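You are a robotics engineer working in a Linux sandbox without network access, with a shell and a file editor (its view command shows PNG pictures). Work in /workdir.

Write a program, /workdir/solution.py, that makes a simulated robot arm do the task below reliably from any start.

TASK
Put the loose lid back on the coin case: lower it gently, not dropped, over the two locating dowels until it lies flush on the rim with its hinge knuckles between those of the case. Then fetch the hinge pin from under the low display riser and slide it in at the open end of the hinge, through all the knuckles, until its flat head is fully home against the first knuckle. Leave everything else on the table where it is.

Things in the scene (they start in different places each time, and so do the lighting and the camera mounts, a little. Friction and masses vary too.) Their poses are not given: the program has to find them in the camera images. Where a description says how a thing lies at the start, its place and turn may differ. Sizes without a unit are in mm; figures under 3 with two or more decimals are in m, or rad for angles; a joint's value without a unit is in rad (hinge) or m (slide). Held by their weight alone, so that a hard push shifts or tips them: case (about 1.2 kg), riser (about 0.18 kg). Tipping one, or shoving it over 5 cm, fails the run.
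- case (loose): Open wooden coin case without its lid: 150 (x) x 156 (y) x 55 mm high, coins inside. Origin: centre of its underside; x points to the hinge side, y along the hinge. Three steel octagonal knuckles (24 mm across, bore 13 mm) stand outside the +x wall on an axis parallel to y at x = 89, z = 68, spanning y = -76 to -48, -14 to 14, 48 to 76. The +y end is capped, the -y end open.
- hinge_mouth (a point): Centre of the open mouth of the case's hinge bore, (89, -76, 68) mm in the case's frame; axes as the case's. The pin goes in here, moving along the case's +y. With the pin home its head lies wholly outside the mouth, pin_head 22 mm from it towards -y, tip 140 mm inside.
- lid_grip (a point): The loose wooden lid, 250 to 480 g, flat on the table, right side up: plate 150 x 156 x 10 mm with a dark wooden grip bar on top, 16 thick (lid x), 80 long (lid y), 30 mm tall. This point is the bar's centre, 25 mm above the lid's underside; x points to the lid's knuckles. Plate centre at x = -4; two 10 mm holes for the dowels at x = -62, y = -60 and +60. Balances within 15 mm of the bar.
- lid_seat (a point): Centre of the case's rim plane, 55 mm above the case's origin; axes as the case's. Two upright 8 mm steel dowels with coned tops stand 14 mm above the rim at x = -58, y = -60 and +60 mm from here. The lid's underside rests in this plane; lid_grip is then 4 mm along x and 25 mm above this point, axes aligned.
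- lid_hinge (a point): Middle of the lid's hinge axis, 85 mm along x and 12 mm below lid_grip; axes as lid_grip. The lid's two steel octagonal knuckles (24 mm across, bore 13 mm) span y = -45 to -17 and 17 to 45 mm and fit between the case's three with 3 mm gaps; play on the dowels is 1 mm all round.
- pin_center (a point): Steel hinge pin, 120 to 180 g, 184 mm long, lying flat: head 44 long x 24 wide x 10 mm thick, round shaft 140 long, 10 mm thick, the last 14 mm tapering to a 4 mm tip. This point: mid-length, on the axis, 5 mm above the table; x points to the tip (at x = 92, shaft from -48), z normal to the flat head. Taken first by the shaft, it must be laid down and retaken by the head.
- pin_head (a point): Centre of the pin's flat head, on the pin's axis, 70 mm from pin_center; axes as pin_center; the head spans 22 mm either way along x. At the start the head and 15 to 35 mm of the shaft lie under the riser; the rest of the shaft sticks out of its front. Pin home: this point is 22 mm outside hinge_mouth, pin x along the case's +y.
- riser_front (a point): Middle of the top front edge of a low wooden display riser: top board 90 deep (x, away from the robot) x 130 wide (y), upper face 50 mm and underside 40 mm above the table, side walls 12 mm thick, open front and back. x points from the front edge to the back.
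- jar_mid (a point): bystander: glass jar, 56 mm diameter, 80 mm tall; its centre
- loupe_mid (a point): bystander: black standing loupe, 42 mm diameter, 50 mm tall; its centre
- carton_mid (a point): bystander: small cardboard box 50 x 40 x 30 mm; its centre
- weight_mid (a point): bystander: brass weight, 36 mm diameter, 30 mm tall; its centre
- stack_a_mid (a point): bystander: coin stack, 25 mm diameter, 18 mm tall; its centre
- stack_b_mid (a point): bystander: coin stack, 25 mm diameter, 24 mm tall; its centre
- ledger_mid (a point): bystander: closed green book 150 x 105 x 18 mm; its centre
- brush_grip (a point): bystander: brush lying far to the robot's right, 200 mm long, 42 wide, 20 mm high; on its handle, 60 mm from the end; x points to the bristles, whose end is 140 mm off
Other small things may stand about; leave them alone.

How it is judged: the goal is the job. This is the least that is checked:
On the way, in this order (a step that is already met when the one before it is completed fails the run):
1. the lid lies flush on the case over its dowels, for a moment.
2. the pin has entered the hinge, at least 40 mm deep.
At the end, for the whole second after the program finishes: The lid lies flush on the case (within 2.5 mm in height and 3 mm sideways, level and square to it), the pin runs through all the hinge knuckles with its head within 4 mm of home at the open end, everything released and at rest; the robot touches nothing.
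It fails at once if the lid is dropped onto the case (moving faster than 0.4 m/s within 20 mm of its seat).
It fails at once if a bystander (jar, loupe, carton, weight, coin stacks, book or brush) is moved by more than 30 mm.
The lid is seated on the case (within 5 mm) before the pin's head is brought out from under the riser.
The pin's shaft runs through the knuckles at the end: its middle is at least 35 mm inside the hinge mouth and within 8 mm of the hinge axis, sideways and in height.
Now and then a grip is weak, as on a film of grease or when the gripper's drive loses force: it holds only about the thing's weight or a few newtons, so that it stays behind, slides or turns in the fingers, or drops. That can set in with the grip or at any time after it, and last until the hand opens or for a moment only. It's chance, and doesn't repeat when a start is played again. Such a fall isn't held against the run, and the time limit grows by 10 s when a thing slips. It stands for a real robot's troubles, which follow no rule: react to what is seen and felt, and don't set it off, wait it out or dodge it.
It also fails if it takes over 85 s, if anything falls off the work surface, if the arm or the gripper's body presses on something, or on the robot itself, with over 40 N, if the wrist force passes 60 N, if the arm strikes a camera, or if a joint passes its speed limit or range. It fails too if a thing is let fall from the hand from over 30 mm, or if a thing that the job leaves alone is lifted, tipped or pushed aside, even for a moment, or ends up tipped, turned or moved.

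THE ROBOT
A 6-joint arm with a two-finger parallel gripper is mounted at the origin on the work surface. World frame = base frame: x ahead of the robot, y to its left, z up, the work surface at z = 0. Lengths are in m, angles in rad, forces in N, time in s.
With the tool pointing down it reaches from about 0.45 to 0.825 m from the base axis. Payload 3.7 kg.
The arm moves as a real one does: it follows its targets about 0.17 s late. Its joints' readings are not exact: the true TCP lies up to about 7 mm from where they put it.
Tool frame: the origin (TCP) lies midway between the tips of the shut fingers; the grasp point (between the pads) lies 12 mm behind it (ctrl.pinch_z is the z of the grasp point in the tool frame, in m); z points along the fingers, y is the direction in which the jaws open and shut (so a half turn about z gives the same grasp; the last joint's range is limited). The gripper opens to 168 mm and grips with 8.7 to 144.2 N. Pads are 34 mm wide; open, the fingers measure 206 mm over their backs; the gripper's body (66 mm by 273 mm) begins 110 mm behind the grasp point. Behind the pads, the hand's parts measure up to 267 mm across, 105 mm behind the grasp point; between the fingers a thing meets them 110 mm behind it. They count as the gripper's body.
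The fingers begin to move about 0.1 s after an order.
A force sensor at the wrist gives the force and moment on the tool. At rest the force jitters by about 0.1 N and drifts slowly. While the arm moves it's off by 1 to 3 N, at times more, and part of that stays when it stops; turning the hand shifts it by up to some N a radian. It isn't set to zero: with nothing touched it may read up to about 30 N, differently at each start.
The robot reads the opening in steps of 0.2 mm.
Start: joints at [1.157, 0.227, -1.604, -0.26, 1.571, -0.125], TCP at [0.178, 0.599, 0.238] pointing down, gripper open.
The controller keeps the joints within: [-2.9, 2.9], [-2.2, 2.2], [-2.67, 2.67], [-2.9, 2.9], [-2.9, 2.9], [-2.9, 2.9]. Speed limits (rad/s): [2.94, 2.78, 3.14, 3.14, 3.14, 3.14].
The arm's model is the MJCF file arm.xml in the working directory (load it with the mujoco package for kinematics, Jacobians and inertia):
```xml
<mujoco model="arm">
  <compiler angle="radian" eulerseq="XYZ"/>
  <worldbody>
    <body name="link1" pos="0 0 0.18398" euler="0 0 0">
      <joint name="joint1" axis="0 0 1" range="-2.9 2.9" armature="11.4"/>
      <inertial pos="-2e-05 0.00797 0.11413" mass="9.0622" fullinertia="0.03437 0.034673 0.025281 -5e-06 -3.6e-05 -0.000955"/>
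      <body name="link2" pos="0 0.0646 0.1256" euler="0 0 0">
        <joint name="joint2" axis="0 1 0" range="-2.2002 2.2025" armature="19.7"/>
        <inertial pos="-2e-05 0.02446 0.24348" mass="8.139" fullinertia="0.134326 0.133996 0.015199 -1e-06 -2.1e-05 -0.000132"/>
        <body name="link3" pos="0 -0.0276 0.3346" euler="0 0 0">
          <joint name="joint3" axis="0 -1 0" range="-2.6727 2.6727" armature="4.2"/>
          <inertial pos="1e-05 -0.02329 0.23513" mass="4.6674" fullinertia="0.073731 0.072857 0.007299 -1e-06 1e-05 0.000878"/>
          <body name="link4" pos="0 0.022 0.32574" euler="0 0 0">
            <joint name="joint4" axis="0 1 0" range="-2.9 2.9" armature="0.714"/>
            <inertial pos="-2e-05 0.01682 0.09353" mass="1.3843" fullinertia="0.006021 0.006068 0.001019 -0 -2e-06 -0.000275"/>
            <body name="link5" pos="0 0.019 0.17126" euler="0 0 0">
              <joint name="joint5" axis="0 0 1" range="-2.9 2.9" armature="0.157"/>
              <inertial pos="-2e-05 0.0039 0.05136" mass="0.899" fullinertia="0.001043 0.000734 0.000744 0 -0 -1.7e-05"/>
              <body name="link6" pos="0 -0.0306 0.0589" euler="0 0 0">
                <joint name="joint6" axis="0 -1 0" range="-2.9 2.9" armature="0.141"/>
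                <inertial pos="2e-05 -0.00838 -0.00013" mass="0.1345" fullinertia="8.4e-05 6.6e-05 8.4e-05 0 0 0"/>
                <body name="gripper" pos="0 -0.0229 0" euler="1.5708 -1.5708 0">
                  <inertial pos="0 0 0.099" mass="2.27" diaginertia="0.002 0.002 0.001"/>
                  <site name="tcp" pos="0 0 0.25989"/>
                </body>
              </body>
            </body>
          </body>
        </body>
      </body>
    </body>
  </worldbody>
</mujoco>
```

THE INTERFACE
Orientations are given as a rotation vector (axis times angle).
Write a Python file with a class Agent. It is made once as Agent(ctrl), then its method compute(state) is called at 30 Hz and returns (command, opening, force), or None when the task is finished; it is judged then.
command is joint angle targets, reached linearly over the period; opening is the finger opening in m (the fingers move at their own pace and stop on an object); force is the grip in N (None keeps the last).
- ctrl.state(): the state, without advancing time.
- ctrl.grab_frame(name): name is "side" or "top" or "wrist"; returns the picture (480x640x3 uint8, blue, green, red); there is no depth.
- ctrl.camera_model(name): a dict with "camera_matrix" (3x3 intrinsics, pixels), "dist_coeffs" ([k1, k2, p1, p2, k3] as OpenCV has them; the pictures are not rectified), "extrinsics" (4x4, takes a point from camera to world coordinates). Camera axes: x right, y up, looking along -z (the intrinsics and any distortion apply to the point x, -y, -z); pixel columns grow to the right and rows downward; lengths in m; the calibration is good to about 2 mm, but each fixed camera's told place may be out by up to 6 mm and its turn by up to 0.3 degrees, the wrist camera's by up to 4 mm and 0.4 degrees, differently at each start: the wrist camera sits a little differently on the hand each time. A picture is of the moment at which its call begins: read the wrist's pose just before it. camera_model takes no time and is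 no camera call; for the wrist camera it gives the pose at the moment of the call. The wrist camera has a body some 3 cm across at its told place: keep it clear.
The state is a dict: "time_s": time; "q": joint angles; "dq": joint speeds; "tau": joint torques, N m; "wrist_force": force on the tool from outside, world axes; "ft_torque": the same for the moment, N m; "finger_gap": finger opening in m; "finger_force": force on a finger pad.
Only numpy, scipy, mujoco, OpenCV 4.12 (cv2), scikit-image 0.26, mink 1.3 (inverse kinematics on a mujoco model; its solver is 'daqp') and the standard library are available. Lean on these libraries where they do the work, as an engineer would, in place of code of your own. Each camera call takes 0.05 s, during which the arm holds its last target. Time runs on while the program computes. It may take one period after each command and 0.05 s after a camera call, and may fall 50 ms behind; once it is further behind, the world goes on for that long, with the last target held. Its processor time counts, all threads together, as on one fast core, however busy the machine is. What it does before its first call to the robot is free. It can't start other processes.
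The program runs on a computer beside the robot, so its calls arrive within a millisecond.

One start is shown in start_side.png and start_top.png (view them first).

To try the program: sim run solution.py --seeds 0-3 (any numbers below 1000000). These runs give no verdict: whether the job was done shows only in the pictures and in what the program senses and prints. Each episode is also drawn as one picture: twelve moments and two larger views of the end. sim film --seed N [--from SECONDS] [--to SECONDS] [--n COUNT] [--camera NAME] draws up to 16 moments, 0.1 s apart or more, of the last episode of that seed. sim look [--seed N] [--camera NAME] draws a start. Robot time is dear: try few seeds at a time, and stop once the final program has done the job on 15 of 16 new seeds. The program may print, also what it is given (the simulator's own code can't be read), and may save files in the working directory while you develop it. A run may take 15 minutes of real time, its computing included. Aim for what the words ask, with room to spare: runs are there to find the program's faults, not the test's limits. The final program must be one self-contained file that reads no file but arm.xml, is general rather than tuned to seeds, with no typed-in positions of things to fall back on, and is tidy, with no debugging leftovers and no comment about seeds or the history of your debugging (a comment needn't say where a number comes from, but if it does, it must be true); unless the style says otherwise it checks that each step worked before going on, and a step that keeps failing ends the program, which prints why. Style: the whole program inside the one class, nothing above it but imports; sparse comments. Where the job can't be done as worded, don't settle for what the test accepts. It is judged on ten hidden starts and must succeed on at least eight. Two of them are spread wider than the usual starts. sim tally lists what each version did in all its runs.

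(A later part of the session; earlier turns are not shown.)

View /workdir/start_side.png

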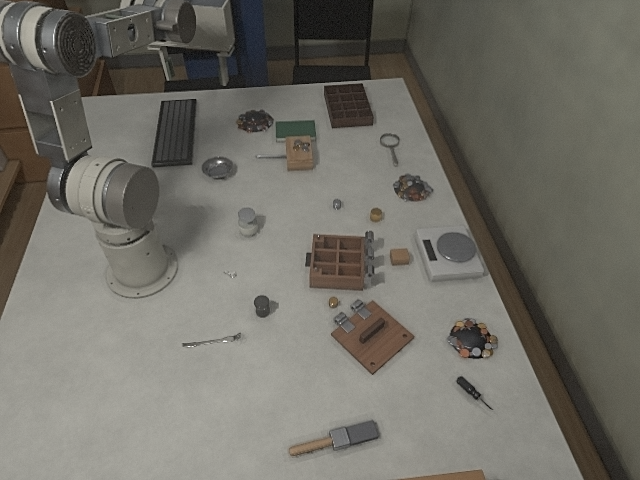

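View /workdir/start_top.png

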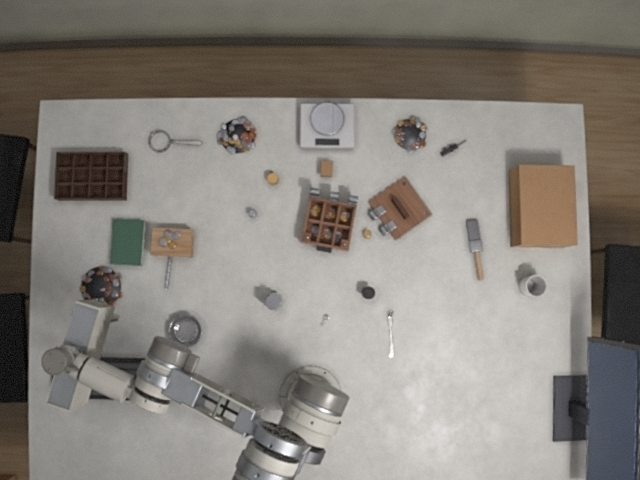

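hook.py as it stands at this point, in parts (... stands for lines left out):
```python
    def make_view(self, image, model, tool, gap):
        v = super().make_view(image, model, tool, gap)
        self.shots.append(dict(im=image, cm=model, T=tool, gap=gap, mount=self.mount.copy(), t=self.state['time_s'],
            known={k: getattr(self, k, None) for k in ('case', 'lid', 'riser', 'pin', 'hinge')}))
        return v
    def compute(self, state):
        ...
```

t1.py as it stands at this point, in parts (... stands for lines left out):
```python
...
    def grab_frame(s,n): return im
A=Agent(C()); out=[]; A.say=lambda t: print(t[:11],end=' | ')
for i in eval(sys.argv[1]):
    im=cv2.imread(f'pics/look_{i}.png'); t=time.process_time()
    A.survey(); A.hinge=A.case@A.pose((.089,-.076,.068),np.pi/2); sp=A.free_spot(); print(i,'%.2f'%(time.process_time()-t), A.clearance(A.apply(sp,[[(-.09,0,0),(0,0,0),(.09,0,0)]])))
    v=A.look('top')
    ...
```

```bash
cd /workdir; cp solution.py v1.py; cat > solution.py <<'E'
import itertools

import cv2
import mink
import mujoco
import numpy as np
from scipy.optimize import least_squares
from scipy.spatial.transform import Rotation


class Agent:
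    """Seats the lid on the coin case, then fetches the hinge pin and slides it home."""

    DT = 1 / 30
    DOWN = np.diag([1.0, -1, -1, 1])
    UP = np.array([0.0, 0, 1])
    CARRY = 0.125
    RIM = 0.055
    HEAD_GRIP = -0.076
    SENSOR_ARM = 0.27
    CELL = 0.003
    MAP_CENTRE, MAP_HALF = np.array([0.57, 0, 0.02]), np.array([0.39, 0.69])

    # Boxes in mm as (x0, x1, y0, y1, z0, z1), from the centre of the thing's underside or of the pin.
    KNUCKLES = [(73, 102, y - 14, y + 14, 35, 81) for y in (-62, 0, 62)]
    LEAVES = [(46, 102, y - 14, y + 14, 0, 25) for y in (-31, 31)]
    LATCH = (-87, -73, -24, 24, 20, 58)
    BAR = (-4, 12, -40, 40, 10, 40)
    SOLIDS = {
        "case": [(-75, 75, -78, 78, 0, 55), LATCH] + KNUCKLES,
        "lid": [(-75, 75, -78, 78, 0, 10), BAR] + LEAVES,
        "riser": [(-44.6, 44.6, -64.6, 64.6, 40, 50)] + [(-42, 42, y - 4, y + 4, 0, 30) for y in (-56, 56)],
        "pin": [(-92, -48, -12, 12, -5, 5), (-48, 92, -5, 5, -5, 5)],
    }
    # Plan views: their height, then rectangles in mm with their redness and darkness.
    PLANS = {
        "case": (0.055, [((-75, 75, -78, 78), 1.0, 0.4)]
                 + [((x - 31, x + 31, y - 21, y + 21), 0.9, 0.7) for x in (-35, 35) for y in (-49, 0, 49)]
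                 + [((-70, -42, y - 14, y + 14), 1.0, 0.4) for y in (-63, 63)]
                 + [((77, 101, y - 14, y + 14), 0.0, 0.25) for y in (-62, 0, 62)]
                 + [((-87, -75, -24, 24), 0.0, 0.7)]),
        "lid": (0.010, [((-75, 75, -78, 78), 1.0, 0.4), ((-6, 14, -40, 40), 0.8, 0.7)]
                + [((46, 101, y - 14, y + 14), 0.0, 0.25) for y in (-31, 31)]),
        "riser": (0.050, [((-45, 45, -65, 65), 0.8, 0.0), ((-18, 18, -22, 22), 0.4, 0.0)]),
    }

    class Setback(Exception):
        pass

    def __init__(self, ctrl):
        cv2.setNumThreads(1)
        self.ctrl = ctrl
        self.model = mujoco.MjModel.from_xml_path("arm.xml")
        self.data = mujoco.MjData(self.model)
        self.arm = mink.Configuration(self.model)
        self.task = mink.FrameTask("tcp", "site", position_cost=1.0, orientation_cost=0.5)
        self.limits = [mink.ConfigurationLimit(self.model, min_distance_from_limits=0.02)]
        self.state = ctrl.state()
        self.arm.update(self.state["q"])
        self.goal = self.tool()
        self.opening, self.grip = self.state["finger_gap"], 40.0
        self.wrenches = []
        self.mount = np.eye(4)
        self.calibrated = False
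        self.load = None
        self.where = {}
        self.astray = set()
        self.busy = np.ones(2 * np.round(self.MAP_HALF[::-1] / self.CELL).astype(int) + 1, np.uint8)
        self.table = 0.0
        self.lid_start = self.shift = self.berth = self.hinge = None
        self.steps = self.job()

    def compute(self, state):
        self.state = state
        self.wrenches.append(np.r_[state["wrist_force"], state["ft_torque"]])
        try:
            next(self.steps)
        except StopIteration:
            return None
        return self.arm.q, self.opening, self.grip

    def say(self, text):
        print(f"{self.state['time_s']:5.1f} s  {text}")

    # ---- the job

    def job(self):
        try:
            yield from self.persist(self.survey)
            yield from self.persist(self.seat_lid)
            self.say("the lid is seated")
            yield from self.persist(self.fit_pin)
            self.say("the pin is home")
        except self.Setback as why:
            self.say(f"giving up: {why}")

    def persist(self, step, tries=5):
        for attempt in range(tries):
            try:
                if attempt:
                    yield from self.free_hand()
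                return (yield from step())
            except self.Setback as why:
                if attempt == tries - 1:
                    raise
                self.say(f"trying again: {why}")

    def free_hand(self):
        """After a setback, put down whatever is still held and get clear."""
        if self.load:
            name, held, _ = self.load
            if self.goal[2, 3] < self.table + 0.045:
                rest = self.level(self.goal @ held, self.table + (0.005 if name == "pin" else 0))
                yield from self.set_down(rest @ np.linalg.inv(held), unsure=True)
            else:
                rest = self.lid_start if name == "lid" else self.free_spot()
                yield from self.carry_down(rest @ np.linalg.inv(held), unsure=True)
        elif self.state["finger_gap"] > 0.003 and self.opening == 0:
            yield from self.release()
        yield from self.rise()

    def survey(self):
        top = self.look("top")
        self.chart(top, 0.022)
        for name, yaws in (("lid", range(0, 360, 8)), ("case", range(-66, 67, 6)), ("riser", range(-77, 78, 7))):
            T, score = self.search(top, name, self.MAP_CENTRE * (1, 1, 0), (0.26, 0.6), np.radians(yaws), 0.005)
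            self.note(f"top {name} {score:.2f}", T)
            if score < 0.35:
                raise self.Setback(f"the top camera does not show the {name}")
            self.hide(top, name, T)
            self.where[name] = T
        rough = self.where["case"]
        self.opening = 0.168
        view = yield from self.overlook(self.apply(rough, (0.06, -0.04, 0)), self.yaw(rough), 0.26, ahead=0.055)
        case = self.locate(view, "case")
        offset = (case - rough)[:3, 3]
        self.busy = np.roll(self.busy, np.round(offset[1::-1] / self.CELL).astype(int), axis=(0, 1))
        for name in ("lid", "riser"):
            self.where[name] = self.pose(offset) @ self.where[name]
        self.mark(self.where["lid"], (-0.087, 0.112), (-0.09, 0.09), 0)
        self.mark(case, (-0.11, 0.125), (-0.105, 0.105), 0)
        self.hide(view, "case", case)
        self.hide(view, "lid", self.where["lid"], 0.012)
        self.chart(view, 0.07, case[:3, 3], 0.17)
        self.hide(view, "riser", self.where["riser"], -0.01)
        self.shift = self.plan_shift(case, self.find_jar(view, case))
        for T in (case, case @ self.shift):
            self.mark(T, (-0.087, 0.102), (-0.08, 0.08), 1)

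    # ---- the lid

    def seat_lid(self):
        if "lid" in self.astray:
            yield from self.find_lid()
        side = min((1, -1), key=lambda s: abs(self.twist(self.where["lid"] @ self.pose(yaw=s * np.pi / 2))) - 0.5 * s)
        hold = self.pose((0.004, 0, 0.010), side * np.pi / 2) @ self.DOWN
        seated = self.is_flush(self.where["lid"])
        if not seated and self.apart(self.where["lid"], self.where["case"])[0] > 0.16:
            yield from self.inspect("case", hold, 0.17)
        if self.berth is None:
            self.berth = self.where["case"] @ self.shift
        if not seated or self.must_shift():
            held = yield from self.take_lid(hold)
            if not seated:
                yield from self.rise(speed=0.15, settle=0.3)
                self.lid_in_hand(self.look(), held, 0.003, 0.04)
                yield from self.lower_lid(held)
            if self.must_shift():
                yield from self.shift_case()
            yield from self.release()
            self.where["lid"] = self.raised(self.where["case"], self.RIM)
            yield from self.rise(0.11)
        self.astray.add("lid")
        if not self.is_flush((yield from self.inspect("lid", hold, 0.17, lean=0.05))):
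            raise self.Setback("the lid does not lie flush")
        if self.must_shift():
            raise self.Setback("the jar is still in the pin's way")
        if side < 0:
            yield from self.inspect("lid", self.pose(yaw=np.pi / 2), 0.17)
        self.hinge = self.hinge_of(self.where["lid"])

    def hinge_of(self, lid):
        return self.level(lid) @ self.pose((0.089, -0.076, 0.013), np.pi / 2)

    def is_flush(self, lid):
        """Only a lid that is over its dowels can lie level at the rim's height. If so, it shows where the case is."""
        case = self.where["case"]
        heights = self.apply(lid, [(-0.058, -0.06, 0), (-0.058, 0.06, 0), (0.075, 0, 0)])[:, 2] - case[2, 3] - self.RIM
        self.note(f"flush {heights * 1000}", lid)
        if abs(heights).max() > 0.0025 or self.apart(lid, case)[1] > 0.6:
            return False
        self.where["case"] = self.level(lid, case[2, 3])
        return True

    def must_shift(self):
        distance, angle = self.apart(self.where["case"], self.berth)
        return not np.allclose(self.shift, np.eye(4)) and distance + 0.2 * angle > 0.008

    def find_lid(self):
        self.opening = 0.168
        last = self.where["lid"]
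        view = yield from self.overlook(last[:3, 3], np.arctan2(last[1, 3], last[0, 3]), 0.26, ahead=0.02)
        fits = []
        for lift in (0, 0.03, 0.06):
            centre = np.r_[last[:2, 3], self.table + lift]
            rough, _ = self.search(view, "lid", centre, (0.11, 0.11), np.radians(range(0, 360, 6)), 0.004)
            fits.append(self.fit(view, "lid", rough, 0.2, (16, 10, 6, 3, 3)))
            self.note(f"stray lid {fits[-1][1]:.2f}", fits[-1][0])
        self.where["lid"], share = max(fits, key=lambda fit: fit[1])
        if share < 0.45:
            raise self.Setback("the lid is not to be seen the right way up")

    def take_lid(self, hold):
        lid = yield from self.inspect("lid", hold, self.where["lid"][2, 3] + 0.13, 0.1 if "lid" in self.astray else 0.004)
        if self.lid_start is None:
            self.lid_start = lid
        self.opening = 0.04
        touched = yield from self.touch_down(lid @ hold, 0.003 if self.calibrated else 0.0065)
        self.astray.add("lid")
        yield from self.clasp("lid", np.linalg.inv(hold), 0.016, 70.0)
        view = self.look()
        lid, share = self.fit(view, "lid", lid, 0.004 if self.tilt(lid) == 0 else 0.05, (20, 10, 5, 3, 3))
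        if share < 0.6:
            raise self.Setback("the gripped lid is not to be seen")
        to_tool = np.linalg.inv(view["tool"])
        held = to_tool @ (self.level(lid) if self.tilt(lid) < 0.025 else lid)
        if not self.calibrated:
            held = self.calibrate(held @ hold, (to_tool @ touched)[2, 3]) @ held
        self.load = ("lid", held, self.load[2])
        return held

    def calibrate(self, grasp, depth):
        """Correct the wrist camera's mount: the gripped bar lies midway between the jaws, on the touched plate."""
        fix = self.pose(yaw=-self.yaw(grasp))
        fix[1:3, 3] = np.array([0, depth]) - (fix @ grasp)[1:3, 3]
        self.note("mount", fix)
        self.mount, self.calibrated = fix, True
        self.table -= fix[2, 3]
        self.lid_start = self.raised(self.lid_start, -fix[2, 3])
        case = self.where["case"]
        hand = self.down(case[:3, 3], self.yaw(case) + self.yaw(np.linalg.inv(self.lid_start) @ self.goal))
        self.where["case"] = self.level(self.pose(hand[:3, :3] @ fix[:3, 3]) @ case @ self.pose(yaw=-self.yaw(fix)))
        return fix

    def lid_in_hand(self, view, held, slide, turn):
        lid, share = self.fit(view, "lid", view["tool"] @ held, 0.05, (24, 12, 6, 3, 3))
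        now = np.linalg.inv(view["tool"]) @ lid
        distance, angle = self.apart(now, held)
        self.note(f"held {share:.2f}", np.linalg.inv(held) @ now)
        if share < 0.55 or distance > slide or angle > turn:
            raise self.Setback("the lid has slipped in the fingers")
        return held if distance < 0.0012 and angle < 0.02 else now

    def lower_lid(self, held):
        for _ in range(2):
            above = lambda dz: self.raised(self.where["case"], self.RIM + dz) @ np.linalg.inv(held)
            yield from self.travel(above(0.065) @ self.pose((-0.055, 0, 0)), 0.25)
            view = self.look()
            held = self.lid_in_hand(view, held, 0.012, 0.12)
            self.hide(view, "lid", view["tool"] @ held)
            case, share = self.fit(view, "case", self.where["case"], reaches=(24, 12, 6, 3, 3))
            self.note(f"hover {share:.2f}", np.linalg.inv(self.where["case"]) @ case)
            if share < 0.6:
                raise self.Setback("the case is not where it was")
            distance, angle = self.apart(self.level(case), self.where["case"])
            if distance > 0.0015 or angle > 0.015:
                self.where["case"] = self.level(case)
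            yield from self.move(above(0.036), 0.15, settle=0.3)
            late = yield from self.feel(-self.UP, 0.036, 0.002, 8.0, 0.016, 0.006, give=0.001)
            self.note(f"seat late {late}")
            if late is None or late > -0.003:
                return
        raise self.Setback("the lid does not go down over the dowels")

    def shift_case(self):
        """Draw the case by its seated lid until the pin's way is clear of the jar."""
        self.say("turning the case a little: the jar stands in the pin's way")
        case, start = self.where["case"], self.raised(self.goal, 0.0015)
        change = np.linalg.inv(case) @ self.berth
        play = 0.001 / np.linalg.norm(self.apply(change, (-0.058, 0, 0)) + (0.058, 0, 0) + 0.06 * self.UP * self.yaw(change))
        yield from self.move(start)
        for share in (1 + play, 1):
            moved = case @ self.pose(share * change[:3, 3] * (1, 1, 0), share * self.yaw(change))
            yield from self.move(moved @ np.linalg.inv(case) @ start, 0.025, spin=0.2, settle=0.3)
        self.where["case"] = moved
        yield from self.feel(-self.UP, 0.0015, 0.002, 8.0, 0.006, 0.006)

    # ---- the pin

    def fit_pin(self):
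        if "pin" not in self.where:
            pin = yield from self.find_pin_under_riser()
        elif self.in_hinge(self.where["pin"]) and (depth := (yield from self.measure_depth())) is not None:
            return (yield from self.finish(depth))
        else:
            pin = yield from self.find_stray_pin()
        if not self.head_is_free(pin):
            pin = yield from self.relay_pin(pin)
        if "case" in self.astray:
            self.hinge = self.hinge_of((yield from self.inspect("lid", self.pose(yaw=np.pi / 2), 0.17)))
            self.astray.remove("case")
        held = yield from self.take_pin(pin, self.pose((self.HEAD_GRIP, 0, -0.005)) @ self.DOWN, 0.024, 0.0025)
        yield from self.rise(speed=0.15)
        start = self.hinge @ self.pose((-0.101, 0, 0)) @ np.linalg.inv(held)
        yield from self.travel(self.level(start, self.CARRY) @ self.DOWN, 0.25, settle=0.2)
        self.pin_in_hand(held, 0.0015)
        yield from self.move(start, 0.12, settle=0.3)
        self.pin_in_hand(held, 0.0015)
        yield from self.slide_in(held)
        yield from self.finish((yield from self.measure_depth()))

    def finish(self, depth):
        for _ in range(3):
            if depth is None:
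                raise self.Setback("the pin is not in the hinge")
            if depth > 0.138:
                return
            self.say(f"the pin is {140 - depth * 1000:.0f} mm short of home")
            sag = min(0.003 / max(depth, 0.03), 0.1) if depth < 0.118 else 0.0
            pin = self.hinge @ self.pose((0, 0, -0.0015), 0, (0, -sag, 0)) @ self.pose((depth - 0.092, 0, 0))
            hold = self.pose((self.HEAD_GRIP, 0, -0.004)) @ self.DOWN
            self.opening = 0.036
            yield from self.move(self.raised(pin @ hold, 0.03))
            yield from self.move(pin @ hold, 0.06, settle=0.25)
            yield from self.clasp("pin", np.linalg.inv(hold), 0.024, 100.0)
            yield from self.move(self.hinge @ self.pose((depth - 0.092, 0, 0)) @ hold, 0.03, settle=0.3)
            yield from self.slide_in(np.linalg.inv(hold))
            depth = yield from self.measure_depth()
        if depth is None or depth <= 0.138:
            raise self.Setback("the pin does not go home")

    def in_hinge(self, pin):
        tip = self.apply(np.linalg.inv(self.hinge) @ pin, (0.092, 0, 0))
        return tip[0] > 0.005 and np.hypot(*tip[1:]) < 0.02

    def head_is_free(self, pin):
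        head = pin @ self.pose((self.HEAD_GRIP, 0, 0))
        return (self.clearance(head[None, None, :3, 3])[0, 0] > 0.045 and not self.under_riser(pin)
                and abs(self.twist(head)) < 2.5 and 0.45 < np.hypot(*head[:2, 3]) < 0.8
                and abs(pin[2, 3] - self.table) < 0.012 and self.tilt(pin) == 0)

    def under_riser(self, pin):
        points = self.apply(np.linalg.inv(self.where["riser"]) @ pin, np.outer(np.linspace(-0.1, 0.1, 11), (1, 0, 0)))
        return (abs(points) < (0.047, 0.06, 0.03)).all(1).any()

    def find_pin_under_riser(self):
        self.opening = 0.168
        rough = self.where["riser"]
        view = yield from self.overlook(self.apply(rough, (-0.045, 0, 0)), self.yaw(rough), 0.22, ahead=0.07)
        riser = self.locate(view, "riser")
        self.hide(view, "riser", riser)
        pin = self.locate_pin(view, riser @ self.pose((-0.068, 0, 0.005), np.pi), (0.025, 0.04), 0.4, 0.25)
        self.mark(pin, (-0.03, 0.11), (-0.025, 0.025), 0)
        self.hide(view, "pin", pin, 0.007)
        self.chart(view, 0.07, self.apply(riser, (-0.15, 0, 0)), 0.13)
        return pin

    def find_stray_pin(self):
        self.opening = 0.168
        last = self.where["pin"]
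        view = yield from self.overlook(last[:3, 3], np.arctan2(last[1, 3], last[0, 3]), 0.26, ahead=0.02)
        lid = self.where["lid"]
        self.hide(view, "pin", self.hinge @ self.pose((0.05, 0, 0)), 0.01, parts=[1])
        found = []
        for z in (self.table + 0.005, lid[2, 3] + 0.015):
            covered = dict(view, clear=view["clear"].copy())
            if z < lid[2, 3] and self.under_riser(self.level(last, z)):
                self.hide(covered, "riser", self.where["riser"])
            found.append((*self.match_pin(covered, self.level(last, z), (0.13, 0.13), np.pi, 0.0025), covered))
            self.note(f"stray pin {found[-1][1]:.2f}", found[-1][0])
        rough, _, view = max(found, key=lambda f: f[1])
        return self.locate_pin(view, rough, (0.008, 0.008), 0.08, 0.25)

    def take_pin(self, pin, hold, width, doubt):
        self.opening = width + 0.014
        yield from self.travel(self.raised(pin @ hold, 0.085), settle=0.35)
        view = self.look()
        if self.under_riser(pin):
            self.hide(view, "riser", self.where["riser"], 0.004)
        closer, share = self.fit(view, "pin", pin)
        self.note(f"closer {share:.2f}", np.linalg.inv(pin) @ closer)
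        if share > 0.6:
            pin = self.level(closer, pin[2, 3])
        touched = yield from self.touch_down(pin @ hold, doubt)
        self.table = touched[2, 3] if abs(touched[2, 3] - self.table) < 0.012 else self.table
        self.where["pin"] = pin
        yield from self.clasp("pin", np.linalg.inv(hold), width, 100.0)
        held = np.linalg.inv(hold @ self.pose((0, 0, touched[2, 3] - self.tool()[2, 3])))
        held[0, 3] = (np.linalg.inv(self.tool()) @ pin)[0, 3]
        self.load = ("pin", held, self.load[2])
        return held

    def pin_in_hand(self, held, slack):
        view = self.look()
        expected = view["tool"] @ held
        pin, share = self.fit(view, "pin", expected)
        ends = [(-0.07, 0, 0), (0.07 if held[0, 0] > 0 else -0.02, 0, 0)]
        error = abs(self.apply(np.linalg.inv(expected) @ pin, ends) - ends).max(0)
        self.note(f"pin held {share:.2f} {error * 1000}", np.linalg.inv(expected) @ pin)
        if share < 0.5 or error[0] > 0.004 or error[1] > slack:
            raise self.Setback("the pin has slipped in the fingers")

    def relay_pin(self, pin):
        """Take the pin by its shaft and lay it down where its head can be gripped."""
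        covered = self.under_riser(pin)
        hold = self.plan_shaft_grip(pin, covered)
        held = yield from self.take_pin(pin, hold, 0.010, 0.0045)
        if covered:
            clear = self.raised(self.plan_pull(self.where["pin"], hold[:3, 3]) @ hold, 0)
            yield from self.move(self.raised(self.goal, 0.018), 0.1)
            yield from self.move(self.level(clear, self.goal[2, 3]) @ self.DOWN, 0.1, spin=0.6, settle=0.25)
            self.pin_in_hand(held, 0.003)
        yield from self.rise(speed=0.15)
        spot = self.free_spot()
        yield from self.carry_down(spot @ np.linalg.inv(held), unsure=False)
        pin = self.where["pin"]
        yield from self.rise(0.09)
        self.opening = 0.06
        view = yield from self.overlook(pin[:3, 3], self.yaw(pin), self.CARRY, ahead=0.05)
        return self.locate_pin(view, pin, (0.02, 0.02), 0.15, 0.45)

    def slide_in(self, held):
        way, zero = self.hinge[:3, 0], self.wrench(5)
        depth = lambda: (np.linalg.inv(self.hinge) @ self.tool() @ held)[0, 3] + 0.092
        for _ in range(3):
            late = yield from self.feel(way, 0.14 - depth(), 0.002, 1.6, 0.026, 0.006, give=0.0015, zero=zero)
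            self.note(f"home late {late}")
            if late is None or late > -0.003:
                break
            yield from self.move(self.pose(-0.004 * way) @ self.goal, 0.03, settle=0.2)
        if depth() < 0.035:
            self.astray.add("case")
            yield from self.move(self.pose(-(depth() + 0.012) * way) @ self.goal, 0.04)
            raise self.Setback("the pin does not enter the hinge")
        yield from self.release(0.01)
        yield from self.move(self.pose(-0.003 * way) @ self.goal, 0.1)
        yield from self.rise(0.11)

    def measure_depth(self):
        """How far the pin's tip is inside the hinge, or None if the pin is not there."""
        self.opening = 0.11
        view = yield from self.overlook(self.hinge[:3, 3], self.yaw(self.hinge), 0.17, ahead=0.05)
        self.hinge = self.hinge_of(self.locate(view, "lid"))
        self.blank(view, self.hinge, (-0.002, 0.2), (-0.022, 0.18), (-0.06, 0.014))
        rough, score = self.match_pin(view, self.hinge @ self.pose((-0.012, 0, -0.002)), (0.066, 0.004), 0.02, 0.001)
        pin, share = self.fit(view, "pin", rough, reaches=(6, 3, 3))
        self.note(f"depth {score:.2f} {share:.2f}", np.linalg.inv(self.hinge) @ pin @ self.pose((0.092, 0, 0)))
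        if score < 0.2 or share < 0.5:
            self.where["pin"] = self.level(self.hinge @ self.pose((-0.08, 0, 0)), self.table)
            return None
        self.where["pin"] = pin
        return (np.linalg.inv(self.hinge) @ pin)[0, 3] + 0.092

    # ---- planning on the map of the table

    def cells(self, points):
        return (points[..., :2] - self.MAP_CENTRE[:2] + self.MAP_HALF) / self.CELL

    def chart(self, view, sharpness, centre=MAP_CENTRE, reach=1.0):
        """Enter in the map what the picture shows standing on the table within reach of centre."""
        grey = cv2.GaussianBlur(view["image"].mean(2), (0, 0), 0.8)
        edges = np.hypot(*np.gradient(np.log(grey + 0.05))) > sharpness
        solid = edges | (view["steel"] > 0.7) | (view["wood"] > 0.2 * grey) | (grey < 0.3)
        solid = cv2.morphologyEx(solid.astype(np.float32), cv2.MORPH_CLOSE, np.ones((5, 5)))
        frame = self.pose(self.MAP_CENTRE)
        patch, seen = self.rectify(view, solid, frame, self.MAP_HALF, self.CELL)
        rows, columns = np.indices(seen.shape)
        column, row = self.cells(centre)
        seen &= np.hypot(columns - column, rows - row) < reach / self.CELL
        self.busy[seen] = patch[seen] > 0.3

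    def mark(self, frame, xs, ys, value):
        corners = self.cells(self.apply(frame, list(itertools.product(xs, ys, [0]))))
        cv2.fillConvexPoly(self.busy, cv2.convexHull(np.round(corners).astype(np.int32)), value)

    def clearance(self, points):
        room = cv2.distanceTransform(1 - self.busy, cv2.DIST_L2, 5) * self.CELL
        return self.sample(room, self.cells(points), cv2.BORDER_CONSTANT)

    @staticmethod
    def grid(*axes):
        return np.stack(np.meshgrid(*axes), -1).reshape(-1, len(axes))

    @staticmethod
    def spread(poses, points):
        """The plane points as placed by each of the plane poses (x, y, yaw), with z = 0."""
        placed = poses[:, :2] @ [[1], [1j]] + np.exp(1j * poses[:, 2:]) * (np.array(points) @ [1, 1j])
        return np.dstack([placed.real, placed.imag, 0 * placed.real])

    def plan_shift(self, case, jar):
        """The least move of the case, in its own frame, that lets pin and fingers pass the jar."""
        if jar is None:
            return np.eye(4)
        steps = np.arange(-0.04, 0.041, 0.005)
        moves = self.grid(steps, steps, np.radians(np.arange(-24, 25, 2)))
        corners = self.grid((-0.075, 0.075), (-0.078, 0.078))
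        travel = np.linalg.norm(self.spread(moves, corners)[..., :2] - corners, axis=2).max(1)
        moves, travel = moves[travel < 0.045], travel[travel < 0.045]
        lane = self.spread(moves, self.grid([0.089], np.arange(-0.27, -0.09, 0.01)))
        gap = np.linalg.norm(lane[..., :2] - jar[:2], axis=2).min(1) - 0.028 - 0.033
        outline = np.vstack([self.grid((-0.075, 0.1), np.linspace(-0.078, 0.078, 13)),
                             self.grid(np.linspace(-0.075, 0.1, 13), (-0.078, 0.078)), self.grid([-0.087], (-0.024, 0.024))])
        room = [self.clearance(self.apply(case, self.spread(moves * u, outline))) for u in (0, 0.33, 0.67, 1)]
        crowding = (np.minimum(room[0], 0.01) - np.min(room[1:], axis=0)).max(1).clip(0)
        k = np.argmin(travel + 10 * np.maximum(0.007 - gap, 0) + 10 * crowding)
        self.note(f"jar {jar} shift {moves[k]} travel {travel[k]:.3f} gap {gap[k]:.3f} crowding {crowding[k]:.3f}")
        if gap[k] < -0.001:
            raise self.Setback("the jar blocks the hinge and there is no room to turn the case")
        return self.pose((*moves[k, :2], 0), moves[k, 2]) if travel[k] > 0.002 else np.eye(4)

    def plan_shaft_grip(self, pin, covered):
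        """Where on the shaft the fingers have room, as near the pin's balance point as may be."""
        along = np.arange(-0.024, 0.062, 0.004)
        fingers = self.spread(self.grid(along, [0], [0]), self.grid((-0.018, 0, 0.018), (-0.032, -0.018, 0.018, 0.032)))
        cost = along - 10 * np.minimum(self.clearance(self.apply(pin, fingers)).min(1), 0.008)
        if covered:
            reach = self.apply(np.linalg.inv(self.where["riser"]) @ pin, fingers)[..., 0].max(1) + 0.045
            cost += 100 * np.maximum(reach + 0.012, 0)
        turn = min((np.pi, 0), key=lambda a: abs(self.twist(pin @ self.pose(yaw=a))) - a / 2)
        return self.pose((along[np.argmin(cost)], 0, -0.005), turn) @ self.DOWN

    def plan_pull(self, pin, grip):
        """Where to draw the pin to: its head out from under the riser, its tip past whatever stands near."""
        riser = self.where["riser"]
        hand = np.linalg.inv(riser) @ pin @ self.pose(grip)
        start = np.r_[hand[:2, 3], self.yaw(hand)]
        moves = self.grid([0.0], np.arange(-0.08, 0.081, 0.005), np.radians(np.arange(-36, 37, 3)))
        head = self.grid((-0.092, -0.07, -0.048), (-0.012, 0.012)) - grip[:2]
        moves[:, 0] = -0.045 - 0.012 - self.spread(start + moves, head)[..., 0].max(1)
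        fingers = self.grid((-0.018, 0.018), (-0.026, 0.026))
        body = np.vstack([self.grid(np.linspace(0, 0.092 - grip[0], 8), [0]), fingers])
        cost = abs(moves[:, 1]) + 0.1 * abs(moves[:, 2])
        for u in np.linspace(0.125, 1, 8):
            x, y, _ = np.moveaxis(self.spread(start + u * moves, head), 2, 0)
            cost += 300 * (np.maximum(abs(y) - 0.043, 0) * (x > -0.052)).max(1)
            cost += 300 * np.maximum(self.spread(start + u * moves, fingers)[..., 0].max(1) + 0.055, 0)
            room = self.clearance(self.apply(riser, self.spread(start + u * moves, body)))
            cost += 3 * np.maximum(0.02 - room, 0).sum(1)
        x, y, yaw = start + moves[np.argmin(cost)]
        self.note(f"pull {moves[np.argmin(cost)]} cost {cost.min():.3f}")
        return riser @ self.pose((x, y, 0), yaw) @ self.pose(-grip)

    def free_spot(self):
        """Where to lay the pin: with room for the fingers, and near the start of its way into the hinge."""
        start = self.hinge @ self.pose((-0.11, 0, 0))
        spots = self.grid(np.arange(0.3, 0.8, 0.015), np.arange(-0.55, 0.55, 0.015),
                          self.yaw(start) + np.radians(np.arange(-67.5, 46, 22.5)))
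        run = np.linspace(-0.09, 0.09, 13)
        axis = self.spread(spots, self.grid(run, [0]))
        room = (self.clearance(axis) + np.where(run > 0.05, 0.02, 0)).min(1)
        radius = np.linalg.norm(axis[:, :10], axis=2)
        twist = self.wrap(spots[:, 2] - np.arctan2(spots[:, 1], spots[:, 0]))
        cost = (np.linalg.norm(spots[:, :2] - start[:2, 3], axis=1) + 0.08 * abs(spots[:, 2] - self.yaw(start))
                - 25 * np.minimum(room, 0.06))
        cost[(radius.min(1) < 0.46) | (radius.max(1) > 0.78) | (abs(twist - np.pi / 2) > 0.8)] = np.inf
        k = np.argmin(cost)
        self.note(f"spot {spots[k]} room {room[k]:.3f}")
        if room[k] < 0.04:
            raise self.Setback("there is no free place to lay the pin")
        return self.pose((*spots[k, :2], self.table + 0.005), spots[k, 2])

    # ---- vision

    def look(self, camera="wrist"):
        self.state = self.ctrl.state()
        model, tool = self.ctrl.camera_model(camera), self.tool() if camera == "wrist" else None
        return self.make_view(self.ctrl.grab_frame(camera), model, tool, self.state["finger_gap"])

    def make_view(self, image, model, tool, gap):
        """A picture in units of the table's colour, with its redness (wood) and its blueness or glare (steel)."""
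        camera = model["extrinsics"]
        if tool is not None:
            camera = tool @ self.mount @ np.linalg.inv(tool) @ camera
        clear = np.ones(image.shape[:2], np.uint8)
        view = dict(K=model["camera_matrix"], dist=np.ravel(model["dist_coeffs"]), eye=camera[:3, 3],
                    to_cam=np.linalg.inv(camera @ self.DOWN), tool=tool, clear=clear)
        if tool is not None:
            for side in (-1, 1):
                self.blank(view, tool, (-0.024, 0.024), (side * (gap / 2 - 0.005), side * (gap / 2 + 0.026)), (-0.1, 0.004))
            clear[int(self.project(view, self.apply(tool, (0.018, 0, -0.097)))[1]):] = 0
        pixels = image[::6, ::6][clear[::6, ::6] > 0].astype(np.float32)
        tint = np.ptp(pixels, axis=1) / (pixels.max(axis=1) + 1)
        grey = pixels[tint <= max(0.2, np.percentile(tint, 10))]
        white = np.median(grey[grey.sum(axis=1) >= np.median(grey.sum(axis=1))], axis=0)
        view["image"] = image.astype(np.float32) / white
        blue, green, red = cv2.split(cv2.GaussianBlur(view["image"], (0, 0), 0.8))
        light = (blue + green + red) / 3
        view["wood"] = red - blue
        view["steel"] = np.clip(np.maximum((blue - (green + red) / 2) / (light + 0.02) / 0.07, (light - 1.2) / 0.1), 0, 1)
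        return view

    def blank(self, view, frame, *spans):
        outline = self.project(view, self.apply(frame, list(itertools.product(*spans))))
        cv2.fillConvexPoly(view["clear"], cv2.convexHull(outline.astype(np.int32)), 0)

    def hide(self, view, name, T, margin=0.003, parts=None):
        for k, box in enumerate(self.SOLIDS[name]):
            if parts is None or k in parts:
                self.blank(view, T, *(np.reshape(box, (3, 2)) / 1000 + np.outer((1, 1, 0), (-margin, margin))))

    def project(self, view, points):
        p = self.apply(view["to_cam"], points)
        xy = p[..., :2] / np.maximum(p[..., 2:], 0.01)
        r2 = np.minimum((xy ** 2).sum(-1, keepdims=True), 1.0)
        k1, k2, p1, p2, k3 = view["dist"]
        xy = xy * (1 + r2 * (k1 + r2 * (k2 + r2 * k3)) + 2 * (xy @ [[p2], [p1]])) + r2 * [p2, p1]
        return xy * np.diag(view["K"])[:2] + view["K"][:2, 2]

    @staticmethod
    def sample(image, uv, border=cv2.BORDER_REPLICATE):
        return cv2.remap(image, uv.astype(np.float32), None, cv2.INTER_LINEAR, borderMode=border)

    def rectify(self, view, image, frame, half, step):
        """The plane z = 0 of frame as a picture (columns along x, rows along y), and where it is seen."""
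        nx, ny = np.round(np.array(half) / step).astype(int)
        x, y = np.meshgrid(np.arange(-nx, nx + 1) * step, np.arange(-ny, ny + 1) * step)
        uv = self.project(view, self.apply(frame, np.dstack([x, y, 0 * x])))
        zoom = view["K"][0, 0] * step / (view["eye"][2] - frame[2, 3])
        if zoom > 1.5:
            image = cv2.GaussianBlur(image, (0, 0), 0.4 * zoom)
        return self.sample(image, uv), self.sample(view["clear"], uv, cv2.BORDER_CONSTANT) > 0

    def correlate(self, feature, template, method, frame, yaws, step):
        """The pose, and the score, at which a turned template best matches a picture rectified about frame."""
        n, results = len(template), []
        for yaw in yaws:
            turned = cv2.warpAffine(template, cv2.getRotationMatrix2D((n // 2, n // 2), -np.degrees(yaw), 1), (n, n))
            scores = cv2.matchTemplate(feature, turned, method)
            _, score, _, at = cv2.minMaxLoc(scores)
            results.append((score, (np.array(at) - np.array(scores.shape[::-1]) // 2) * step, yaw))
        score, offset, yaw = max(results, key=lambda result: result[0])
        return frame @ self.pose((*offset, 0), yaw), score

    def search(self, view, name, centre, half, yaws, step):
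        """Match a wooden thing's plan view within half of centre."""
        height, parts = self.PLANS[name]
        n = int((0.085 if name == "riser" else 0.115) / step)
        mm = (np.arange(5 * (2 * n + 1)) - 5 * n - 2) * step * 200
        plan = np.zeros((len(mm), len(mm), 2), np.float32)
        for (x0, x1, y0, y1), red, dark in parts:
            plan[np.ix_((mm > y0) & (mm < y1), (mm > x0) & (mm < x1))] = red, dark
        plan = cv2.resize(plan, (2 * n + 1, 2 * n + 1), interpolation=cv2.INTER_AREA)
        patch, seen = self.rectify(view, view["image"], self.pose(centre + height * self.UP), np.add(half, n * step), step)
        blue, _, red = cv2.split(patch)
        feature = np.clip(np.dstack([(red - blue) / (red + blue + 0.05) / 0.3, 1 - patch.mean(2)]), 0, 1)
        if name == "riser":
            feature = np.dstack([np.minimum(2 * feature[..., 0], 1), np.maximum(feature[..., 1] - 0.4, 0) * 2])
        feature[~seen] = 0
        feature, plan = (f - 0.6 * cv2.GaussianBlur(f, (0, 0), 0.012 / step) for f in (feature, plan))
        return self.correlate(feature, plan, cv2.TM_CCOEFF_NORMED, self.pose(centre), yaws, step)

    def match_steel(self, view, outside, frame, half, yaws, step):
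        """Match a steel shape, given as the distance outside its outline. A clean match scores 1."""
        n = int(0.105 / step)
        outside = outside(*np.meshgrid(*[np.arange(-n, n + 1) * step] * 2))
        inner = np.clip(0.5 - outside / step, 0, 1)
        ring = (1 - inner) * (outside < 0.008)
        inner, ring = inner / inner.sum(), ring / ring.sum()
        steel, seen = self.rectify(view, view["steel"], frame, np.add(half, n * step), step)
        template = np.dstack([1.4 * inner - ring, -0.4 * inner]).astype(np.float32)
        return self.correlate(np.dstack([steel * seen, seen]), template, cv2.TM_CCORR, frame, yaws, step)

    @staticmethod
    def shaft_radius(x):
        return np.interp(x, (0.078, 0.092), (0.005, 0.002))

    def match_pin(self, view, guess, half, turn, step):
        outside = lambda x, y: np.maximum(abs(y) - np.where(x < -0.048, 0.012, self.shaft_radius(x)), abs(x) - 0.092)
        return self.match_steel(view, outside, guess, half, np.linspace(-turn, turn, 2 * int(turn * 0.04 / step) + 3), step)

    def find_jar(self, view, case):
        """Where the jar stands in the case's frame, if it is near the pin's way."""
        frame = case @ self.pose((0.089, -0.18, 0.08))
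        jar, score = self.match_steel(view, lambda x, y: np.hypot(x, y) - 0.028, frame, (0.1, 0.13), [0], 0.002)
        self.note(f"jar score {score:.2f}", np.linalg.inv(case) @ jar)
        return (np.linalg.inv(case) @ jar)[:3, 3] if score > 0.55 else None

    @staticmethod
    def silhouette(box, eye):
        """Points on the outline of a box seen from eye, and the directions that lead out of the outline."""
        lo, hi = np.reshape(box, (3, 2)).T / 1000
        points, outward = [], []
        for along, axis in enumerate(np.eye(3)):
            a, b = (along + 1) % 3, (along + 2) % 3
            for sa, sb in itertools.product((-1, 1), repeat=2):
                corner = np.zeros(3)
                corner[a], corner[b] = (hi if sa > 0 else lo)[a], (hi if sb > 0 else lo)[b]
                if (sa * (eye - corner)[a] > 0) != (sb * (eye - corner)[b] > 0):
                    out = np.cross(axis, eye - corner)
                    out *= np.sign(out @ (corner - (lo + hi) / 2)) / np.linalg.norm(out)
                    run = np.arange(lo[along] + 0.003, hi[along] - 0.002, 0.003)
                    points.append(corner + np.outer(run, axis))
                    outward.append(np.tile(out, (len(run), 1)))
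        return np.vstack(points), np.vstack(outward)

    @staticmethod
    def crosses(box, eye, points):
        lo, hi = np.reshape(box, (3, 2)).T / 1000
        ray = points - eye + 1e-9
        t = np.stack([(lo - 0.002 - eye) / ray, (hi + 0.002 - eye) / ray])
        return t.min(0).max(1) < t.max(0).min(1)

    def edges(self, name, eye):
        """Model points where the thing's colour steps, and the directions in which it falls."""
        body, *others = self.SOLIDS[name]
        points, falls = self.silhouette(body, eye)
        keep = ~np.any([self.crosses(box, eye, points) for box in others], axis=0)
        parts = [(points[keep], falls[keep])]
        if name == "lid":
            bar, out = self.silhouette(self.BAR, eye)
            ring = np.array([(np.cos(a), np.sin(a), 0) for a in np.arange(12) * np.pi / 6])
            parts += [(bar[::2], -out[::2])] + [(0.005 * ring + (-0.058, y, 0.010), -ring) for y in (-0.06, 0.06)]
        if name == "pin":
            x = np.arange(-0.042, 0.091, 0.003)[:, None]
            side = np.array([0, eye[2], -eye[1]]) / np.hypot(eye[1], eye[2])
            parts += [(x * (1, 0, 0) + s * self.shaft_radius(x) * side, s * side + 0 * x) for s in (-1, 1)]
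            parts += [(np.array([(0.092, y, 0) for y in (-0.0005, 0, 0.0005)]), np.tile((1, 0, 0), (3, 1)))]
        return (np.vstack(column) for column in zip(*parts))

    def fit(self, view, name, T, lean=0.004, reaches=(14, 7, 3, 3)):
        """Refine T on the picture's edges; lean is the tilt expected. Returns T and the share of edges met."""
        if name == "pin":
            colour, step, tolerance, spreads = view["steel"], 0.06, 2.0, (0.01, 0.01, 2e-5, 1e-4, 1e-4, 0.2)
        else:
            colour, step, tolerance, spreads = view["wood"], 0.015, 1.2, (0.05, 0.05, 0.006 + lean / 10, lean, lean, 0.5)
        moved = lambda x: T @ self.pose(x[:3], 0, x[3:])
        x = np.zeros(6)
        for reach in reaches:
            now = moved(x)
            points, falls = self.edges(name, self.apply(np.linalg.inv(now), view["eye"]))
            uv = self.project(view, self.apply(now, points))
            normal = self.project(view, self.apply(now, points + 0.001 * falls)) - uv
            normal /= np.linalg.norm(normal, axis=1, keepdims=True)
            steps = np.arange(-reach - 2, reach + 3)
            rays = uv[:, None] + steps[:, None] * normal[:, None]
            clear = self.sample(view["clear"], rays, cv2.BORDER_CONSTANT)
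            seen = clear[:, abs(steps) <= 4].all(1)
            if seen.sum() < 20:
                return T, 0.0
            points, uv, normal = points[seen], uv[seen], normal[seen]
            drop = -np.gradient(self.sample(colour, rays[seen]), axis=1) * clear[seen]
            at = np.argmax((drop * np.exp(-0.5 * (steps / reach) ** 2))[:, 2:-2], axis=1) + 2
            before, peak, after = (drop[np.arange(len(at)), at + k] for k in (-1, 0, 1))
            found = steps[at] + np.clip(0.5 * (after - before) / np.maximum(2 * peak - before - after, 1e-6), -1, 1)
            strong = peak > step
            target = uv + found[:, None] * normal
            miss = lambda x: ((self.project(view, self.apply(moved(x), points)) - target) * normal).sum(1)
            cauchy = lambda r: np.sign(r) * np.sqrt(np.log1p((7 * r / reach / tolerance) ** 2))
            x = least_squares(lambda x: np.r_[cauchy(miss(x)[strong]), x / spreads], x, method="lm",
                              x_scale=0.001, ftol=1e-3, max_nfev=60).x
        return moved(x), np.mean(strong & (abs(miss(x)) < tolerance))

    def locate(self, view, name, lean=0.004):
        """Update where a wooden thing lies from a picture taken above its last known place."""
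        guess = self.where[name]
        if self.tilt(guess) < 0.05:
            yaws = self.yaw(guess) + np.radians(range(-12, 13, 3))
            guess, _ = self.search(view, name, guess[:3, 3], (0.036, 0.036), yaws, 0.003)
        T, share = self.fit(view, name, guess, lean)
        self.note(f"{name} {share:.2f}", T)
        if share < 0.55:
            raise self.Setback(f"the wrist camera does not show the {name}")
        self.where[name] = self.level(T) if self.tilt(T) < 0.025 else T
        if name == "case":
            self.table = T[2, 3]
        return self.where[name]

    def locate_pin(self, view, guess, half, turn, least):
        rough, score = self.match_pin(view, guess, half, turn, 0.0015)
        pin, share = self.fit(view, "pin", rough, reaches=(6, 3, 3))
        self.note(f"pin {score:.2f} {share:.2f}", pin)
        if score < least or share < 0.5:
            raise self.Setback("the wrist camera does not show the pin")
        self.where["pin"] = self.level(pin, guess[2, 3])
        return self.where["pin"]

    # ---- motion

    def tool(self):
        self.data.qpos[:] = self.state["q"]
        mujoco.mj_kinematics(self.model, self.data)
        T = np.eye(4)
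        T[:3, :3], T[:3, 3] = self.data.site("tcp").xmat.reshape(3, 3), self.data.site("tcp").xpos
        return T

    def wrench(self, count):
        return np.mean(self.wrenches[-count:], axis=0)

    def steer(self, T):
        """One control period towards the tool pose T."""
        self.goal, before = T, self.arm.q
        self.task.set_target(mink.SE3.from_matrix(T))
        for _ in range(2):
            speed = mink.solve_ik(self.arm, [self.task], self.DT, "daqp", damping=1e-6, limits=self.limits)
            self.arm.integrate_inplace(speed, self.DT)
        step = self.arm.q - before
        self.arm.update(before + step / max(1.0, np.abs(step).max() / (2.4 * self.DT)))
        yield
        if self.load:
            name, held, gap = self.load
            self.where[name] = self.tool() @ held
            if self.state["finger_gap"] < gap - 0.004:
                self.load = None
                raise self.Setback(f"the {name} has slipped out of the fingers")

    def wait(self, seconds):
        for _ in range(round(seconds / self.DT)):
            yield from self.steer(self.goal)

    def move(self, T, speed=0.2, spin=1.15, arc=False, settle=0.0):
        """Go to T in a straight line or on an arc round the base, never turning the hand through its stop."""
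        ends = []
        for E in (self.goal, T):
            lean = Rotation.from_matrix((np.linalg.inv(self.level(E)) @ E @ self.DOWN)[:3, :3]).as_rotvec()
            ends.append(np.r_[E[:3, 3], np.hypot(*E[:2, 3]), np.arctan2(E[1, 3], E[0, 3]), self.twist(E), lean])
        change = ends[1] - ends[0]
        seconds = max(np.linalg.norm(change[:3]) / speed, np.abs(change[4:]).max() / spin)
        ticks = int(max(seconds, 0.8 * np.sqrt(seconds)) / self.DT) + 3
        zero = self.wrench(3)
        for u in np.arange(1, ticks + 1) / ticks:
            x, y, z, radius, bearing, twist, *lean = ends[0] + change * u ** 3 * (10 - 15 * u + 6 * u * u)
            if arc:
                x, y = radius * np.cos(bearing), radius * np.sin(bearing)
            yield from self.steer(self.pose((x, y, z), np.arctan2(y, x) + twist, lean) @ self.DOWN)
            if np.linalg.norm((self.wrench(1) - zero)[:3]) > 25:
                yield from self.steer(self.tool())
                raise self.Setback("the hand met something on its way")
        yield from self.wait(settle)

    def rise(self, height=CARRY, speed=0.2, settle=0.0):
        if self.goal[2, 3] < height:
            yield from self.move(self.raised(self.goal, height - self.goal[2, 3]), speed, settle=settle)

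    def travel(self, T, speed=0.35, settle=0.45):
        if self.apart(self.goal, T)[0] > 0.15:
            yield from self.rise(self.CARRY - 0.015)
        yield from self.move(T, speed, arc=True, settle=settle)

    def overlook(self, p, yaw, height, ahead):
        """Take a wrist picture with the point p so far ahead of the fingers."""
        xy = p[:2] - ahead * np.array([np.cos(yaw), np.sin(yaw)])
        xy *= np.clip(np.linalg.norm(xy), 0.43, 0.81) / np.linalg.norm(xy)
        yield from self.travel(self.down((*xy, height), yaw))
        return self.look()

    def inspect(self, name, hold, height, lean=0.004):
        self.opening = 0.11
        view = yield from self.overlook(self.where[name][:3, 3], self.yaw(self.where[name] @ hold), height, 0.055)
        return self.locate(view, name, lean)

    def feel(self, way, expected, doubt, limit, fast, slow, give=0.0, zero=None):
        """Advance along way, slowly within doubt of the expected distance, until the force against it passes limit.
        Side forces are yielded to at give (m/s per N). Returns how late the contact came, or None."""
        zero = self.wrench(4) if zero is None else zero
        line, start = self.goal.copy(), self.goal[:3, 3].copy()
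        across = np.eye(3) - np.outer(way, way)
        trim, sent, speed, end = np.zeros(3), 0.0, 0.0, expected + 2 * doubt
        while (gone := (self.tool()[:3, 3] - start) @ way) < end and sent < end + 0.004:
            wrench, side = self.wrench(1) - zero, across @ (self.wrench(3) - zero)[:3]
            against, push = -wrench[:3] @ way, np.linalg.norm(side)
            if abs(way[2]) < 0.1:
                # The moment shows a level push far more cleanly than the force does; rubbing is discounted.
                against = min(against + 1.0, wrench[3:] @ np.cross(self.UP, way) / self.SENSOR_ARM) - 0.6 * max(push - 0.7, 0)
            if against > limit + 80 * max(speed - 0.03, 0):
                yield from self.steer(self.pose(way * (gone - 0.001) + trim) @ line)
                yield from self.steer(self.pose(way * gone + trim) @ line)
                return gone - expected
            wanted = np.clip(3.5 * (expected - doubt - sent) + slow, slow, fast)
            if give and push > 1.2:
                line[:3, 3] += side / push * min(give * (push - 1.2), 0.006) * self.DT
                wanted = max(wanted * (1.6 - push / 2), slow / 2)
            elif speed < 0.04:
                trim = np.clip(trim + 0.05 * across @ (line[:3, 3] - self.tool()[:3, 3]), -0.002, 0.002)
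            speed = min(speed + 0.4 * self.DT, wanted)
            sent += speed * self.DT
            yield from self.steer(self.pose(way * sent + trim) @ line)
        yield from self.steer(self.pose(way * gone + trim) @ line)
        return None

    def touch_down(self, T, doubt):
        """Lower the open fingers to T until their tips touch, then ease off. Returns the pose at the touch."""
        way = T[:3, 2]
        height = min((T - self.goal)[:3, 3] @ way, 0.06)
        yield from self.move(self.pose(-way * height) @ T, settle=0.2)
        late = yield from self.feel(way, height, doubt, 4.0, 0.1, 0.0035)
        self.note(f"touch late {late}")
        if late is None or late < -doubt - 0.003:
            raise self.Setback("the fingertips did not find the surface")
        touched = self.pose(way * late) @ T
        yield from self.move(self.pose(-way * 0.0013) @ touched)
        return touched

    def carry_down(self, T, unsure):
        """Carry the load to where the tool pose T lays it on the table, and leave it there."""
        name, held, _ = self.load
        yield from self.rise()
        yield from self.travel(self.level(T, self.CARRY) @ self.DOWN, 0.25, settle=0.15)
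        if name == "pin" and not unsure:
            self.pin_in_hand(held, 0.003)
        if name == "pin" and unsure:
            # A hanging pin is laid over by coming down on a slant.
            heavy_end = self.apply(held, (-0.026, 0, 0))[0]
            yield from self.move(self.raised(T @ self.pose((0.06 * np.sign(heavy_end), 0, 0)), 0.1), 0.12)
        else:
            yield from self.move(self.raised(T, 0.06), settle=0.2)
        yield from self.set_down(T, unsure)

    def set_down(self, T, unsure):
        """Lower the load to T and let go. One that may hang askew is held loosely, so that it can turn flat."""
        path = (T - self.goal)[:3, 3]
        length = np.linalg.norm(path)
        if unsure:
            self.grip = 18.0
            if length > 0.004:
                yield from self.feel(path / length, length - 0.004, 0.001, 18.0, 0.03, 0.005)
        else:
            late = yield from self.feel(path / length, length, 0.004, 4.0, 0.1, 0.0035)
            self.note(f"laid late {late}")
            self.table = self.where["pin"][2, 3] - 0.005
        yield from self.release()

    def fingers(self, opening):
        self.opening = opening
        gaps = []
        while len(gaps) < 8 or (abs(gaps[-1] - gaps[-4]) > 0.0005 and len(gaps) < 45):
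            yield from self.steer(self.goal)
            gaps.append(self.state["finger_gap"])
        return gaps[-1]

    def clasp(self, name, held, width, grip):
        self.grip = grip
        gap = yield from self.fingers(0.0)
        self.note(f"gap {gap:.4f}")
        if abs(gap - width) > 0.003:
            raise self.Setback(f"the fingers closed to {gap * 1000:.0f} mm on the {name}, not {width * 1000:.0f}")
        self.load = (name, held, gap)

    def release(self, margin=0.014):
        self.load = None
        yield from self.fingers(self.state["finger_gap"] + margin)

    # ---- geometry

    @staticmethod
    def pose(p=(0, 0, 0), yaw=0.0, turn=(0, 0, 0)):
        T = np.eye(4)
        T[:3, :3] = Rotation.from_rotvec([0, 0, yaw]).as_matrix() @ Rotation.from_rotvec(turn).as_matrix()
        T[:3, 3] = p
        return T

    @staticmethod
    def apply(T, points):
        return np.asarray(points, float) @ T[:3, :3].T + T[:3, 3]

    @staticmethod
    def yaw(T):
        return np.arctan2(T[1, 0], T[0, 0])

    @staticmethod
    def tilt(T):
        return np.arctan2(np.hypot(T[0, 2], T[1, 2]), abs(T[2, 2]))

    @staticmethod
    def wrap(angle):
        return (angle + np.pi) % (2 * np.pi) - np.pi

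    @staticmethod
    def apart(A, B):
        return np.linalg.norm(A[:3, 3] - B[:3, 3]), Rotation.from_matrix(A[:3, :3].T @ B[:3, :3]).magnitude()

    def down(self, p, yaw):
        return self.pose(p, yaw) @ self.DOWN

    def level(self, T, z=None):
        return self.pose((*T[:2, 3], T[2, 3] if z is None else z), self.yaw(T))

    def raised(self, T, dz):
        return self.pose((0, 0, dz)) @ T

    def twist(self, T):
        """The turn of a tool pose away from the arm's plane, which the last joint has to make."""
        return self.wrap(self.yaw(T) - np.arctan2(T[1, 3], T[0, 3]))

    def note(self, text, T=None):
        self.say("   " + text + ("" if T is None else f"  {np.round(T[:3, 3] * 1000, 1)} {np.round(Rotation.from_matrix(T[:3, :3]).as_euler('xyz', degrees=True), 2)}"))
E
python - <<'E'
s=open('hook.py').read()
s=s.replace("known={k: getattr(self, k, None) for k in ('case', 'lid', 'riser', 'pin', 'hinge')}","known=dict(self.where, hinge=self.hinge), busy=self.busy.copy(), load=self.load")
open('hook.py','w').write(s)
E
cat > t4.py <<'E'
from off import *
import glob
cm=pickle.load(open('d/p1.pkl','rb'))[0][0]['cm']; R=[]
for i in list(range(1,7))+list(range(8,132)):
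    A.mount=np.eye(4); top=A.make_view(cv2.imread(f'pics/look_{i}.png'),cm,None,0); r=[]
    for name, yaws in (("lid", range(0, 360, 8)), ("case", range(-66, 67, 6)), ("riser", range(-77, 78, 7)),("riser", range(-77, 78, 7))):
        T, score = A.search(top, name, A.MAP_CENTRE * (1, 1, 0), (0.26, 0.6), np.radians(yaws), 0.005); A.hide(top,name,T); r+=[score]
        if len(r)==3: rr=np.hypot(*T[:2,3])
    R.append(r+[rr])
R=np.array(R); print(R.min(0),R.max(0),(R[:,2]-R[:,3]).min())
E
python t4.py; python - <<'E'
from off import *
S=load('5342')
s=S[7]; v=view(s); A.where['riser']=s['known']['riser']; r=A.locate(v,'riser'); A.hide(v,'riser',r)
t=time.time(); pin=A.locate_pin(v, r @ A.pose((-0.068, 0, 0.005), np.pi), (0.025, 0.04), 0.4,.2); A.note('rel %.2f'%(time.time()-t),np.linalg.inv(r)@pin)
s=S[9]; v=view(s); A.note('exp',s['known']['pin']); pin=A.locate_pin(v,s['known']['pin'],(.02,.02),.15,.3)
t=time.time(); T,sc=A.match_pin(v,s['known']['pin']@A.pose((.05,.05,0),1),(.13,.13),np.pi,.0025); A.note(f'{sc} {time.time()-t}',T)
for i in (8,11,12):
    s=S[i]; v=view(s); e=s['T']@A.DOWN@A.pose((.037,0,.0045)) if i>8 else s['T']@A.DOWN@A.pose((.008,0,.004),np.pi); T,sc=A.fit(v,'pin',e); A.note(f'{sc}',np.linalg.inv(e)@T)
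s=S[5]; v=view(s); A.hide(v,'lid',s['T']@np.linalg.inv(A.pose((.004,0,.011),np.pi/2)@A.DOWN)); T,sc=A.fit(v,'case',s['known']['case'],reaches=(24,12,6,3,3)); A.note(f'{sc}',T)
E
```

```text
Traceback (most recent call last):
  File "/workdir/t4.py", line 1, in <module>
    from off import *
  File "/workdir/off.py", line 6, in <module>
    A=Agent(C())
  File "/workdir/solution.py", line 61, in __init__
    self.opening, self.grip = self.state["finger_gap"], 40.0
                              ~~~~~~~~~~^^^^^^^^^^^^^^
KeyError: 'finger_gap'
Traceback (most recent call last):
  File "<stdin>", line 1, in <module>
  File "/workdir/off.py", line 6, in <module>
    A=Agent(C())
  File "/workdir/solution.py", line 61, in __init__
    self.opening, self.grip = self.state["finger_gap"], 40.0
                              ~~~~~~~~~~^^^^^^^^^^^^^^
KeyError: 'finger_gap'
```

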